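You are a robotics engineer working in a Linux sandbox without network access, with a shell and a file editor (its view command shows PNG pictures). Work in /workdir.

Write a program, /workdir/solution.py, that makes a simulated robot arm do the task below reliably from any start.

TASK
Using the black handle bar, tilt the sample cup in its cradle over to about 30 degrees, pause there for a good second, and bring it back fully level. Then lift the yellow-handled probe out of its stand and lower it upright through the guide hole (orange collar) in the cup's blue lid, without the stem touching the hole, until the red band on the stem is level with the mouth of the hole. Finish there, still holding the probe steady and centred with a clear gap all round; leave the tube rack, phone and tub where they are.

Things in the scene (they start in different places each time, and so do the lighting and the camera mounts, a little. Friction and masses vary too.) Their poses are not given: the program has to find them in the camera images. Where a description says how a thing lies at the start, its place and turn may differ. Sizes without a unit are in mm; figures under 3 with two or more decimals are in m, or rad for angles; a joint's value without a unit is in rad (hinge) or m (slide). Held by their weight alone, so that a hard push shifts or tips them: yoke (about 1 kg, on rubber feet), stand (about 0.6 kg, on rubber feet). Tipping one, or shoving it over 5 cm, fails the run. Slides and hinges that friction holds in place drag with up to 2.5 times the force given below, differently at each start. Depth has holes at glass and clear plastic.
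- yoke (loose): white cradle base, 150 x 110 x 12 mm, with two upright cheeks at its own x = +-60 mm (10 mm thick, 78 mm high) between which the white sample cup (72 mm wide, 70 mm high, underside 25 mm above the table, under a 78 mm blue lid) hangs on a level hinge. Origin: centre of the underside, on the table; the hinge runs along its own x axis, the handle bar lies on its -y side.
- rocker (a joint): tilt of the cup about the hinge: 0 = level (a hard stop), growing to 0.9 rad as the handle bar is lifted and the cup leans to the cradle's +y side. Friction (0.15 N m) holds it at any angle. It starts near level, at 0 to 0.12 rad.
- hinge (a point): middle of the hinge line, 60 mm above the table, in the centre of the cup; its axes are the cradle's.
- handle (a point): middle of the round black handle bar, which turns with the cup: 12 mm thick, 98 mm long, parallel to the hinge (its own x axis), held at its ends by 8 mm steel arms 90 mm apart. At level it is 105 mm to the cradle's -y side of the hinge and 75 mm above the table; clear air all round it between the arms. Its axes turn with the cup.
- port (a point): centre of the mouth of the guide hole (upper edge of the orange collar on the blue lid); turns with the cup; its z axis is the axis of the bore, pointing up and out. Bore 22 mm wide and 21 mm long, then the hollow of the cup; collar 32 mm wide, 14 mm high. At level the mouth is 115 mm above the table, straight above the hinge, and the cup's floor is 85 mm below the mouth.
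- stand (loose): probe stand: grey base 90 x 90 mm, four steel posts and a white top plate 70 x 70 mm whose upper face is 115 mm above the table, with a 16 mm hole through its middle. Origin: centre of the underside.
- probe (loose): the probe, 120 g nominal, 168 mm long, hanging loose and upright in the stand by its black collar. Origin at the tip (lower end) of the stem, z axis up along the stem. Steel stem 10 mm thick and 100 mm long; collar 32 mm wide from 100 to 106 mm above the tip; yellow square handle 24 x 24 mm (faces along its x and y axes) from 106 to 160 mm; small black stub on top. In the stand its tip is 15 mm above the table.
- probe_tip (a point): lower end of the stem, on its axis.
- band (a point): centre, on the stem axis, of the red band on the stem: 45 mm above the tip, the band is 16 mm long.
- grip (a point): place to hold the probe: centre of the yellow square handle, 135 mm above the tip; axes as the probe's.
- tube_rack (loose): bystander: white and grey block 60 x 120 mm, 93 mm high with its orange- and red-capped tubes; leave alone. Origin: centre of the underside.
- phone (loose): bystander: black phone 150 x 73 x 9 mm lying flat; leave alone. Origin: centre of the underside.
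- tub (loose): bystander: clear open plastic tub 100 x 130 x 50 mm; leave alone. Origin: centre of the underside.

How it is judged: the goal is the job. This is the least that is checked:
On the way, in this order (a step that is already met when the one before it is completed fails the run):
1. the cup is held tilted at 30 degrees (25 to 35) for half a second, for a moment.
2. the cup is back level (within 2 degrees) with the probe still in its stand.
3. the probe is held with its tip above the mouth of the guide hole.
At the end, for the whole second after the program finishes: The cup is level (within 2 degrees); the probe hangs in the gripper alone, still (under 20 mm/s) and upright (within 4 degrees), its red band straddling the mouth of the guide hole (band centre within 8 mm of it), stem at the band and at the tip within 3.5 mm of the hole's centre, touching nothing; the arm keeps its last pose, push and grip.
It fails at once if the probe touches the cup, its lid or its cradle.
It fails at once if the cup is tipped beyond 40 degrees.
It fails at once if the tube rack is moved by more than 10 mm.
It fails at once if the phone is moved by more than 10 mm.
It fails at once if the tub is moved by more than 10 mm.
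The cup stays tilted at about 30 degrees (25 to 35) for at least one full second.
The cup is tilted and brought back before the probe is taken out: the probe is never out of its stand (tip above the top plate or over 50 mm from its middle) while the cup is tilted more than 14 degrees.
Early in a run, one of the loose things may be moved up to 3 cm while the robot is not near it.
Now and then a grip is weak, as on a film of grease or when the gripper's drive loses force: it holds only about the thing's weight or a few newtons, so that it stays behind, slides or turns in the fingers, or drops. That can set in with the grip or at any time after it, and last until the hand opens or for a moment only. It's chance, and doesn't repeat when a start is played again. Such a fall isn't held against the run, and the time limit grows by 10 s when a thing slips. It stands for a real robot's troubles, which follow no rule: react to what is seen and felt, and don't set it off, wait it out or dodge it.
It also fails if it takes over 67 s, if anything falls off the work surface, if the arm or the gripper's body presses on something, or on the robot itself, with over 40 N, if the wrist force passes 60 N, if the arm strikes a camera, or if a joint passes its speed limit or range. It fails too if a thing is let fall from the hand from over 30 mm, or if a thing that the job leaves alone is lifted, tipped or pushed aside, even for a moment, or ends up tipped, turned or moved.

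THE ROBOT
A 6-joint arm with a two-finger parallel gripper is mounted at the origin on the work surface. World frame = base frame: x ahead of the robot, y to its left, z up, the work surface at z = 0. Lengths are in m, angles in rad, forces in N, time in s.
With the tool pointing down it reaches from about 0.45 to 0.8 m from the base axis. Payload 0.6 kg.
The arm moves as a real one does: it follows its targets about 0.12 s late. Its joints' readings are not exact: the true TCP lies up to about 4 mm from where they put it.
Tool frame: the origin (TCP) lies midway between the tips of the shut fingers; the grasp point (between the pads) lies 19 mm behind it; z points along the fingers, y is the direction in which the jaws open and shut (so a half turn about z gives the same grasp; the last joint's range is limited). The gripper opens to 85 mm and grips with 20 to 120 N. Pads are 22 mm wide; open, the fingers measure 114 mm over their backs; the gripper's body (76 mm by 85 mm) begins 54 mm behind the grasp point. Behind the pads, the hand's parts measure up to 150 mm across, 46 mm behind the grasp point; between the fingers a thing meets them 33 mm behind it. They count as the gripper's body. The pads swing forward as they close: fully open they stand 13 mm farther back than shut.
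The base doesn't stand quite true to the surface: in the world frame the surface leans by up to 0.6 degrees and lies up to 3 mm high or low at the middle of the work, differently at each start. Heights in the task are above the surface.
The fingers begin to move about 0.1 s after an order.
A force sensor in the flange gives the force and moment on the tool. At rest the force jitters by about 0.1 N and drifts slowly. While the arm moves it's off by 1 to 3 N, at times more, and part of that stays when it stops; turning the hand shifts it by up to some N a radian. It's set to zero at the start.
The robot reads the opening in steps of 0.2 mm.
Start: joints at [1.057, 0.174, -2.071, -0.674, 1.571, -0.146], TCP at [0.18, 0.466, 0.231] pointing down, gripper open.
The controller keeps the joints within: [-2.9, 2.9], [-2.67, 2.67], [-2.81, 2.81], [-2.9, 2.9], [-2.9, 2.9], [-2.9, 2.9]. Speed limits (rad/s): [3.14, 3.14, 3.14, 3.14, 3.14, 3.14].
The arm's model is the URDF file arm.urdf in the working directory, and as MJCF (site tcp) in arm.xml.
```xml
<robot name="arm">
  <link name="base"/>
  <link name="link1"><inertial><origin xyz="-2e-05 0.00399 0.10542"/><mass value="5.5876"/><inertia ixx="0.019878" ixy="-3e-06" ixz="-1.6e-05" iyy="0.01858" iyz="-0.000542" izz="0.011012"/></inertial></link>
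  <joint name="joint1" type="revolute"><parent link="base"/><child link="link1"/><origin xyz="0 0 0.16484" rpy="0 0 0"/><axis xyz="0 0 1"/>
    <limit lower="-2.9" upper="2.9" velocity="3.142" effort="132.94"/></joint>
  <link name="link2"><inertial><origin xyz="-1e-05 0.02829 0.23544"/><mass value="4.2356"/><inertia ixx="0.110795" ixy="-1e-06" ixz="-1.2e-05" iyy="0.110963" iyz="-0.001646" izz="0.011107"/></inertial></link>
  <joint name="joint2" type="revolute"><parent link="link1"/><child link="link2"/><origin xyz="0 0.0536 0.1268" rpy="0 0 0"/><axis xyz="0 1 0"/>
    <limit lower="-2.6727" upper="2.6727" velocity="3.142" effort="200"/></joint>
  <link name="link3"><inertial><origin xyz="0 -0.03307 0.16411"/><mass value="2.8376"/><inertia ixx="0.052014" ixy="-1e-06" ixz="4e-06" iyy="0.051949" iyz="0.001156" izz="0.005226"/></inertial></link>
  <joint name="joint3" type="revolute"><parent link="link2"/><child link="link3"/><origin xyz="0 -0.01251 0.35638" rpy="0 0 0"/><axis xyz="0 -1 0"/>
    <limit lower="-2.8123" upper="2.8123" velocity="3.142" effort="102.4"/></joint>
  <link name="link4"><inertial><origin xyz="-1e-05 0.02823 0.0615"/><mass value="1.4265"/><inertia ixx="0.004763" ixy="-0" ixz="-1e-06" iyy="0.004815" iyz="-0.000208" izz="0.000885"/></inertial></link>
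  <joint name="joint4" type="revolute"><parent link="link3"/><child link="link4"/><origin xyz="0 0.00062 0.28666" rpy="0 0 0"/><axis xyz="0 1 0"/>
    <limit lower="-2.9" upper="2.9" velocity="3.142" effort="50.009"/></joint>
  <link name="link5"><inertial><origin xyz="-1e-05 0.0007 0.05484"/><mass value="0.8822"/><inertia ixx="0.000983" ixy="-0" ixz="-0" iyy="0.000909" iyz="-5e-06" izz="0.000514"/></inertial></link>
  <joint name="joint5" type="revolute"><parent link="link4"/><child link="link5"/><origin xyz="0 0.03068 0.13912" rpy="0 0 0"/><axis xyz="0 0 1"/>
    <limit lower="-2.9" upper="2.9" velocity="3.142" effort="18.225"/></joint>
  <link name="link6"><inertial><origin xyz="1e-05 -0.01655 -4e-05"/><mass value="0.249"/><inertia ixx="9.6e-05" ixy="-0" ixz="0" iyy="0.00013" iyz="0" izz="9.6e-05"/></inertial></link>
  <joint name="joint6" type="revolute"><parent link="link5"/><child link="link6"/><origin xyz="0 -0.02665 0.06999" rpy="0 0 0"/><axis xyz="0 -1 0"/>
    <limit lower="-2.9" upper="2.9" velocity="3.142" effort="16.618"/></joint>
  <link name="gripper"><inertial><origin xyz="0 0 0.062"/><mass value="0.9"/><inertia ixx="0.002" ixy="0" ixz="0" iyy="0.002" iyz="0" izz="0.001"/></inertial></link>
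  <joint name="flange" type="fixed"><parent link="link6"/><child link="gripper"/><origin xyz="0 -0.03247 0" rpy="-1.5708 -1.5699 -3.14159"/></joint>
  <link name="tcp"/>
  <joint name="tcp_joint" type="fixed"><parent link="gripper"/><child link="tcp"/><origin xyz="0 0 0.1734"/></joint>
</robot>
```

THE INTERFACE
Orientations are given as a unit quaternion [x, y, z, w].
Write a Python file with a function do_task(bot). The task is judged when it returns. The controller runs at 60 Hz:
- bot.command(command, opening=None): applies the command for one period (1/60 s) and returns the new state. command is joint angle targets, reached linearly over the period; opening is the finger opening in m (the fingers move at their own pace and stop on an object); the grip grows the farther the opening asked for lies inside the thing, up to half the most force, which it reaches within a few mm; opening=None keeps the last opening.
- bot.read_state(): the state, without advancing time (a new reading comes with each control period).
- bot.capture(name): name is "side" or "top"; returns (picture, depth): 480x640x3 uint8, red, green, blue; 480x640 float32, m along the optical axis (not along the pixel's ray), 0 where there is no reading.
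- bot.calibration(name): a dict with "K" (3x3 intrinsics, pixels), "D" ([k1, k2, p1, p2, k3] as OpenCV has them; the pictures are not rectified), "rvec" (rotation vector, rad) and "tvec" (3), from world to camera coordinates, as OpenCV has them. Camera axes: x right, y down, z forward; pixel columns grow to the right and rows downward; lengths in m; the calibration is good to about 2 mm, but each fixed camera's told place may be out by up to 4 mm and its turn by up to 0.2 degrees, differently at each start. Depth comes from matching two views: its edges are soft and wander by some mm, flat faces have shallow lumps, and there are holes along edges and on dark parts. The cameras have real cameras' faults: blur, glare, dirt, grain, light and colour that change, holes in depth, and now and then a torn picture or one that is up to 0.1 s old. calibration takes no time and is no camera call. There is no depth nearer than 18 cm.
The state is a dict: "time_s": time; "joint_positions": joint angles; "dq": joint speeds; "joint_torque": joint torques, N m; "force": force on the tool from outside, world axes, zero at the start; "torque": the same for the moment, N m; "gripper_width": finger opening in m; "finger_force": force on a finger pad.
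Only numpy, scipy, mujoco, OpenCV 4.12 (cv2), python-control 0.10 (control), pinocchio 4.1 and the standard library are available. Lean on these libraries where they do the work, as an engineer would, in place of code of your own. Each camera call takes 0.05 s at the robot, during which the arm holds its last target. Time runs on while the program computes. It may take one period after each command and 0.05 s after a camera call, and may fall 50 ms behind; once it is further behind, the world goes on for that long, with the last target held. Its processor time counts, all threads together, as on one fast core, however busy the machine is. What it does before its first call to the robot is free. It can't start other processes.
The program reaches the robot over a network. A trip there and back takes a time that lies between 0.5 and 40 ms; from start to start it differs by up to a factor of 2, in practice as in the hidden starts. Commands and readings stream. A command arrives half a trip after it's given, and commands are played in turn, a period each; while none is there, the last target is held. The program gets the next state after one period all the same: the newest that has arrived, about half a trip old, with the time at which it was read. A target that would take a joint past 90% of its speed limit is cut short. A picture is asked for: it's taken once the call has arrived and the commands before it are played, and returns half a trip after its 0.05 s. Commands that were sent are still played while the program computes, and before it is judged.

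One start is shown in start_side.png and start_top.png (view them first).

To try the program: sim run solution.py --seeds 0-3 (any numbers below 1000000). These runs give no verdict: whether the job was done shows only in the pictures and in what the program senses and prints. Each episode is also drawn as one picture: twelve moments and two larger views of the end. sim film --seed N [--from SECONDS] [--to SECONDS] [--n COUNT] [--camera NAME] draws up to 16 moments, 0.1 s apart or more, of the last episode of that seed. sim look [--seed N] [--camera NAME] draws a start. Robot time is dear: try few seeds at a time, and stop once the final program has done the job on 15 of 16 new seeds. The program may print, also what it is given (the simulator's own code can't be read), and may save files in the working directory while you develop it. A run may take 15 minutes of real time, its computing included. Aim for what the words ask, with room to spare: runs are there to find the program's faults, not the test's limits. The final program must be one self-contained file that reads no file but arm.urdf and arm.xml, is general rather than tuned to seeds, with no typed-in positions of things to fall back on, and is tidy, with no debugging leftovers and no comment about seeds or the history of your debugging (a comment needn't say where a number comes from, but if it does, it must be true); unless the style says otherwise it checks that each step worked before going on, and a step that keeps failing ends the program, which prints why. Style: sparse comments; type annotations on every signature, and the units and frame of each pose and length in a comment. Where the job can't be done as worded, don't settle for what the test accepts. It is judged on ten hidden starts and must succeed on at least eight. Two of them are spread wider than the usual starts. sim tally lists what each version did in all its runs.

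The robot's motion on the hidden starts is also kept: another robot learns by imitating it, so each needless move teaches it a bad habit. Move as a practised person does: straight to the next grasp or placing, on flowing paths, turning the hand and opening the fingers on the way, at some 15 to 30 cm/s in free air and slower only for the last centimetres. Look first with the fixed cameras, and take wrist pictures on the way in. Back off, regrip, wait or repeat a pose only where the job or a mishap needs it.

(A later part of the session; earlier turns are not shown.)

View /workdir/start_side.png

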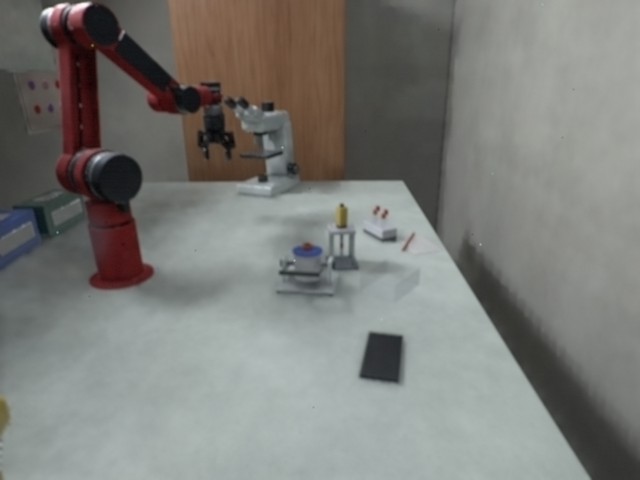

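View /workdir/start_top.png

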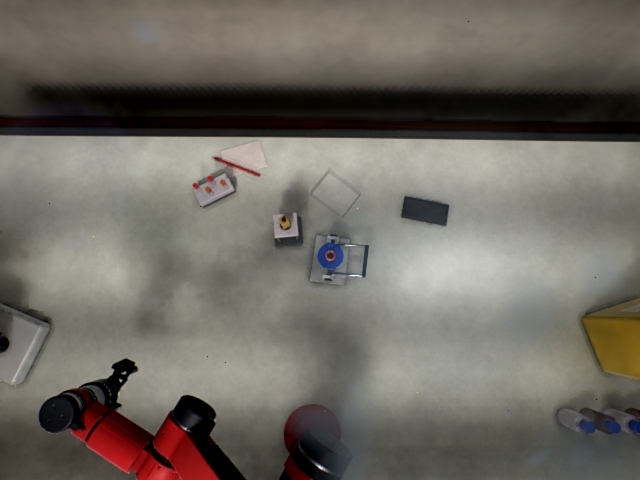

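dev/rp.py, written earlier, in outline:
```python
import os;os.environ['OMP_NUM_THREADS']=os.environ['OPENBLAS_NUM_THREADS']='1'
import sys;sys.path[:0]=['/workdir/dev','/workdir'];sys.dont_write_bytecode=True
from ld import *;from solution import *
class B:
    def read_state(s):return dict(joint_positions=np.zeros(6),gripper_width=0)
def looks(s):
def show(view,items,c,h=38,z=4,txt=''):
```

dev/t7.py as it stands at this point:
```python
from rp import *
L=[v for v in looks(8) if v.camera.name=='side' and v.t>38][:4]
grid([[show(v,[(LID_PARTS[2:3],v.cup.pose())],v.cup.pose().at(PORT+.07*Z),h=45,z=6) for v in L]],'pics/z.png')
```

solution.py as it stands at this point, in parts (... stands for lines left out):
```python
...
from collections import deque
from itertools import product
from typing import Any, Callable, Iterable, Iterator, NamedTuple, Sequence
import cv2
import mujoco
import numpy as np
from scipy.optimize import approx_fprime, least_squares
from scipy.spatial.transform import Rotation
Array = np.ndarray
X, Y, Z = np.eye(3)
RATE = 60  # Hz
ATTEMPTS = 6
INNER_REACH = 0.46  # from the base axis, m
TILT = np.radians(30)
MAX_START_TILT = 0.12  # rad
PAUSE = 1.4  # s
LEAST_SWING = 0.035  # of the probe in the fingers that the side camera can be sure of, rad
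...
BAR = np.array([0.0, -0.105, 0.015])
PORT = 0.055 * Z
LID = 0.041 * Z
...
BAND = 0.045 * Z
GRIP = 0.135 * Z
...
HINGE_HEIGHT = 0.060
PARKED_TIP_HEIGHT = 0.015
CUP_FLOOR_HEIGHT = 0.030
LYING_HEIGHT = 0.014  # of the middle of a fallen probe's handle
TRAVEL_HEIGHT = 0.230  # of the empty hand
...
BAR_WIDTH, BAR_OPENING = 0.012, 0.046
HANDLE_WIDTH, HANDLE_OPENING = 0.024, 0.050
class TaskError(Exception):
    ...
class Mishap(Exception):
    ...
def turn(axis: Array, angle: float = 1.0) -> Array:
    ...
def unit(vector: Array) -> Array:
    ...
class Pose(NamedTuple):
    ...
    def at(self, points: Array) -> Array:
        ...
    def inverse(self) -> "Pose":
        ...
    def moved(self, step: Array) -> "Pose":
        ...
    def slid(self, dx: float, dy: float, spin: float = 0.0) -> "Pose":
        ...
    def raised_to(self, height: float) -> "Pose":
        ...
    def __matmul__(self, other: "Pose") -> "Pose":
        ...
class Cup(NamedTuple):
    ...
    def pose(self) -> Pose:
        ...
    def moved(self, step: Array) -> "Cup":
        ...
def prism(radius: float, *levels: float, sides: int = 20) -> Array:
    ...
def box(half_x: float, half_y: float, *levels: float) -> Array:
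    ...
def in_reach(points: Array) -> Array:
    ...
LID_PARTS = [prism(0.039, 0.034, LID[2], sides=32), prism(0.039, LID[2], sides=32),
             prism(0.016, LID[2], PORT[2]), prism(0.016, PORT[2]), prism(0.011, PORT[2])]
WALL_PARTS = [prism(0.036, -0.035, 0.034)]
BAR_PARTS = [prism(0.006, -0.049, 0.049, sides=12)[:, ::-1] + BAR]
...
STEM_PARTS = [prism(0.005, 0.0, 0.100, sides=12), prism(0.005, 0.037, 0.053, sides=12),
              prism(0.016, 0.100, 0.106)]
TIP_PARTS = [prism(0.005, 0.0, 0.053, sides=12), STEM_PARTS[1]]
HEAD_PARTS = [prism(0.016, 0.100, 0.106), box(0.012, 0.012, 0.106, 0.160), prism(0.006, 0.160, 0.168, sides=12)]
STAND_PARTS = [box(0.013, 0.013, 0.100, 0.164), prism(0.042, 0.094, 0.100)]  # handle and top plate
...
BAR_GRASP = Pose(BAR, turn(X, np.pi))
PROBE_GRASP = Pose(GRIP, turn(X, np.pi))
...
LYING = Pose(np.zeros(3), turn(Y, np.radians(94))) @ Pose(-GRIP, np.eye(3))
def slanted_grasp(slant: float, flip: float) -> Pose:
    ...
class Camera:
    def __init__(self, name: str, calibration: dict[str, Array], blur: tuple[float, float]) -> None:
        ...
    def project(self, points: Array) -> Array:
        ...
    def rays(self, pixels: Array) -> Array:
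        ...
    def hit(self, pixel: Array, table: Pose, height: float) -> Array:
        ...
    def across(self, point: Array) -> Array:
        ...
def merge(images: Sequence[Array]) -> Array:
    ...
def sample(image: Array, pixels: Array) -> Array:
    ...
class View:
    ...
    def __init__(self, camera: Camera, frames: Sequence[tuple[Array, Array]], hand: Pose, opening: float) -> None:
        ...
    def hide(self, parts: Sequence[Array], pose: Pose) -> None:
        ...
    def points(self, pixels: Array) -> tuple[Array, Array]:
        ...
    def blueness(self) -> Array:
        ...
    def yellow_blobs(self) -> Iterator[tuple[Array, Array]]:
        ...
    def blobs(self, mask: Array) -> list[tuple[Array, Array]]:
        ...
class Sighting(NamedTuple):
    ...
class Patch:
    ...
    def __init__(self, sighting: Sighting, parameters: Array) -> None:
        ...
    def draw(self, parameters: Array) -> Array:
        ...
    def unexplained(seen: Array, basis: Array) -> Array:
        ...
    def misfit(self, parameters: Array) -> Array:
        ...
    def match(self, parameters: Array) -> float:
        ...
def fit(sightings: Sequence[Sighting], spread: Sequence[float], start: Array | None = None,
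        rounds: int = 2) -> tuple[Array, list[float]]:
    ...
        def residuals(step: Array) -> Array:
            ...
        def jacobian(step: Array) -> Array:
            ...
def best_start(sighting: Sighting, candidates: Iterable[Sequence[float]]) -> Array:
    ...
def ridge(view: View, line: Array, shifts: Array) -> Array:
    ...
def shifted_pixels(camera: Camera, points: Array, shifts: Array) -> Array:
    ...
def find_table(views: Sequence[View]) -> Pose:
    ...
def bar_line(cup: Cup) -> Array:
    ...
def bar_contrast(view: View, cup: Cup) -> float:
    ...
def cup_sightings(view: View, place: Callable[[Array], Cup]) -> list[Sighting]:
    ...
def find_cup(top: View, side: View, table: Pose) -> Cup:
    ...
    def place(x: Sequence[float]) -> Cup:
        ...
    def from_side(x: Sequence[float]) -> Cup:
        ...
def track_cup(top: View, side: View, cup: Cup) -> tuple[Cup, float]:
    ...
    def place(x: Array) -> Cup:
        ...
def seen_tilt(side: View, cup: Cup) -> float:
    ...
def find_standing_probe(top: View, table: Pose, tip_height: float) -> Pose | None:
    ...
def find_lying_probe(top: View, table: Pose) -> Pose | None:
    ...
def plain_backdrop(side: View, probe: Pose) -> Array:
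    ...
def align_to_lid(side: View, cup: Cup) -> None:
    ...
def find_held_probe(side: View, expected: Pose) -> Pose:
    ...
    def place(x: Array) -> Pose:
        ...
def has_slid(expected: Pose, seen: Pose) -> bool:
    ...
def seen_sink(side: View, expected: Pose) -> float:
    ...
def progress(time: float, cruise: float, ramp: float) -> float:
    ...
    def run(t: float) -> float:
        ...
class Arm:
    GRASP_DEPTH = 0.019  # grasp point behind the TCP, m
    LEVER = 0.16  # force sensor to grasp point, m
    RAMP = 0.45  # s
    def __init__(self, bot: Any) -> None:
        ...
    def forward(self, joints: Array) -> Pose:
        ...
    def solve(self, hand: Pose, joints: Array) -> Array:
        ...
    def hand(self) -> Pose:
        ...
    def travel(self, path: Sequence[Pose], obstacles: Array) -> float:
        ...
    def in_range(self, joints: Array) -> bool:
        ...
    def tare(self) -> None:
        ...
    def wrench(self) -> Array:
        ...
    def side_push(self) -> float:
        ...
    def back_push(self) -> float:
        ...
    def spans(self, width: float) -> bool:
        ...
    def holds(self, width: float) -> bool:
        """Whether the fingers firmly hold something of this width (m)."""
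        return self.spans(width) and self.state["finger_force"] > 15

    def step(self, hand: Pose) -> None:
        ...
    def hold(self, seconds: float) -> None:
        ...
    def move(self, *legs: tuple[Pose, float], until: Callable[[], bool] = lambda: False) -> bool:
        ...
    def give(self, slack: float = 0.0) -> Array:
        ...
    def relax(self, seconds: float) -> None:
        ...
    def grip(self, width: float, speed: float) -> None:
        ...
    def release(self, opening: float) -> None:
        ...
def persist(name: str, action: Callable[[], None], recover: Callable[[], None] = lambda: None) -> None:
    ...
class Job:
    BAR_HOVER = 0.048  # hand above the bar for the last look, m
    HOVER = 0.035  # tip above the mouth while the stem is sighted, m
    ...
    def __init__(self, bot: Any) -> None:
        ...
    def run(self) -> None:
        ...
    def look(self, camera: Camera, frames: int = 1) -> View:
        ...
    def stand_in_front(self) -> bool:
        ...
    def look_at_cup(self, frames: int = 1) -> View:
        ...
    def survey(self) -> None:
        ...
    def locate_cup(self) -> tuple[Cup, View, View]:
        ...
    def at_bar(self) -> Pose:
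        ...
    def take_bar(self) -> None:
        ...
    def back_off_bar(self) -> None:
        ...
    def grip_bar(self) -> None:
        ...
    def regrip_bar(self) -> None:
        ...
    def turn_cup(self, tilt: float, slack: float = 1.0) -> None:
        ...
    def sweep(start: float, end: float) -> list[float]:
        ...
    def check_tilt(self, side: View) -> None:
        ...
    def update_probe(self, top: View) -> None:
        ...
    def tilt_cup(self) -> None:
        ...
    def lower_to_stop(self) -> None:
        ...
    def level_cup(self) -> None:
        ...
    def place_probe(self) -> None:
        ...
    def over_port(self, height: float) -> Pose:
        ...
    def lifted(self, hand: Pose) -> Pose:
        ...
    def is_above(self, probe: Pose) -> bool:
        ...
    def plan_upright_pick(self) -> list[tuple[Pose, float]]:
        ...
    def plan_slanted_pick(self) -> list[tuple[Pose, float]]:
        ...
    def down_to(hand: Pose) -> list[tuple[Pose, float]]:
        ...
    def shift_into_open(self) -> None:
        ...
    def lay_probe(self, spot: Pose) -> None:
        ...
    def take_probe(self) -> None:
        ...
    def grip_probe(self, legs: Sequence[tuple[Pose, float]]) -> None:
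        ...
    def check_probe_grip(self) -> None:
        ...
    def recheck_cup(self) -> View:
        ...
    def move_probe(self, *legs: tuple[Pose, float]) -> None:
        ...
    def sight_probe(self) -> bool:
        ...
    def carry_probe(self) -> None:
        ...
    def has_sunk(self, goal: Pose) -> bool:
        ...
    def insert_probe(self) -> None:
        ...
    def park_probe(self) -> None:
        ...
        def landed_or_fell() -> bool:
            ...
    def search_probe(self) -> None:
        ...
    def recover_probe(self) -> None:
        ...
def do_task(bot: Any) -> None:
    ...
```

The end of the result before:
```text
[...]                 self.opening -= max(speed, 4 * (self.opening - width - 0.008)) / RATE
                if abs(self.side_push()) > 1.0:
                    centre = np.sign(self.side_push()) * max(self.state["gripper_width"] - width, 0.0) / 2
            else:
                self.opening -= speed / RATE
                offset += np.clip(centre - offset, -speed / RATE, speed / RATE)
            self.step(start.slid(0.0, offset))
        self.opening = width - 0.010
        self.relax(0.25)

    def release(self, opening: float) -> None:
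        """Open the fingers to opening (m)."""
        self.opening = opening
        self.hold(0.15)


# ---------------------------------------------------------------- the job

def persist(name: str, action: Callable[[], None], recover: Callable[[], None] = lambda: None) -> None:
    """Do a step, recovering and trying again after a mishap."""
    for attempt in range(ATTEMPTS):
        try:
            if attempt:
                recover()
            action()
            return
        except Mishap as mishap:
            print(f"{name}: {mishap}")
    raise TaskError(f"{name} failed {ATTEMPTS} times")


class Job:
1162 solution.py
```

```bash
cd /workdir; sed -i 's/\["finger_force"\] > 15/["finger_force"] > 42/' dev/dbg.py solution.py; cat > dev/t10.py <<'E'
from rp import *
import re
E={}
for l in open('/workdir/dev/all.log'):
    m=re.match(r'seed (\d+):',l)
    if m:s=int(m[1]);E.pop(s,None)
    m=re.search(r'CENTRE ERR hand y (\S+) x (\S+)  half gaps (\S+) (\S+)',l)
    if m and float(m[4])<7:E[s]=float(m[2])
R=[];r=[]
for s,e in sorted(E.items()):
    if s in(9,12,5,0,26):continue
    L=looks(s);v=[v for v in L if v.n==5][-1];f=L[-1];C=v.cup.hinge.R
    P=Pose(v.cup.pose().at(PORT-BAND)+v.h.p-f.h.p+e*C[:,0],C);a=v.camera.across(P.p)
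    def ft(pose,parts,g,ctx,st=False):return fit([Sighting(v,parts,lambda x:pose.moved(x[0]*a+x[1]*Z),g,ctx,st)],[.01,.01],rounds=3)[0][0]*1e3
    c=v.cup.pose();lid=[ft(c,LID_PARTS,g,WALL_PARTS) for g in(.4,0.02,1)]
    st=[ft(P,TIP_PARTS,g,STEM_PARTS[:1],True) for g in(1,.3,.02)]+[ft(P,STEM_PARTS,1,HEAD_PARTS[1:2],True)]
    row=[st[0]-l for l in lid]+[t-lid[0] for t in st[1:]]+[-(e-(f.h.p-v.cup.hinge.p)@C[:,0])];R.append(row);print(s,e,np.round(row,1),v.cup.hinge.p.round(2))
    if s in(4,17,10,11):r.append(show(v,[],P.at(BAND*.1),h=24,z=11,txt=str(s)))
print(np.mean(R,0).round(2),np.std(R,0).round(2));grid([r],'pics/z.png')
E
python dev/t10.py
```

View /workdir/pics/z.png

```text
1 0.3 [17.1 17.2 16.9 16.7 -0.1 17.3 -0.3] [ 0.57 -0.16  0.06]
2 0.66 [ 1.6  1.3  1.7  1.6  1.6  1.6 -0.7] [0.58 0.21 0.06]
4 2.13 [ 2.7  6.7  1.9  2.7  2.7  2.7 -2.1] [0.5  0.28 0.06]
Traceback (most recent call last):
  File "/workdir/dev/t10.py", line 18, in <module>
    if s in(4,17,10,11):r.append(show(v,[],P.at(BAND*.1),h=24,z=11,txt=str(s)))
                                 ~~~~^^^^^^^^^^^^^^^^^^^^^^^^^^^^^^^^^^^^^^^^^
  File "/workdir/dev/rp.py", line 18, in show
    im=cv2.resize(np.clip(view.rgb[w][...,::-1]*190,0,255).astype('u1'),None,fx=z,fy=z,interpolation=cv2.INTER_CUBIC)
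cv2.error: OpenCV(4.12.0) /io/opencv/modules/imgproc/src/resize.cpp:4208: error: (-215:Assertion failed) !ssize.empty() in function 'resize'
```

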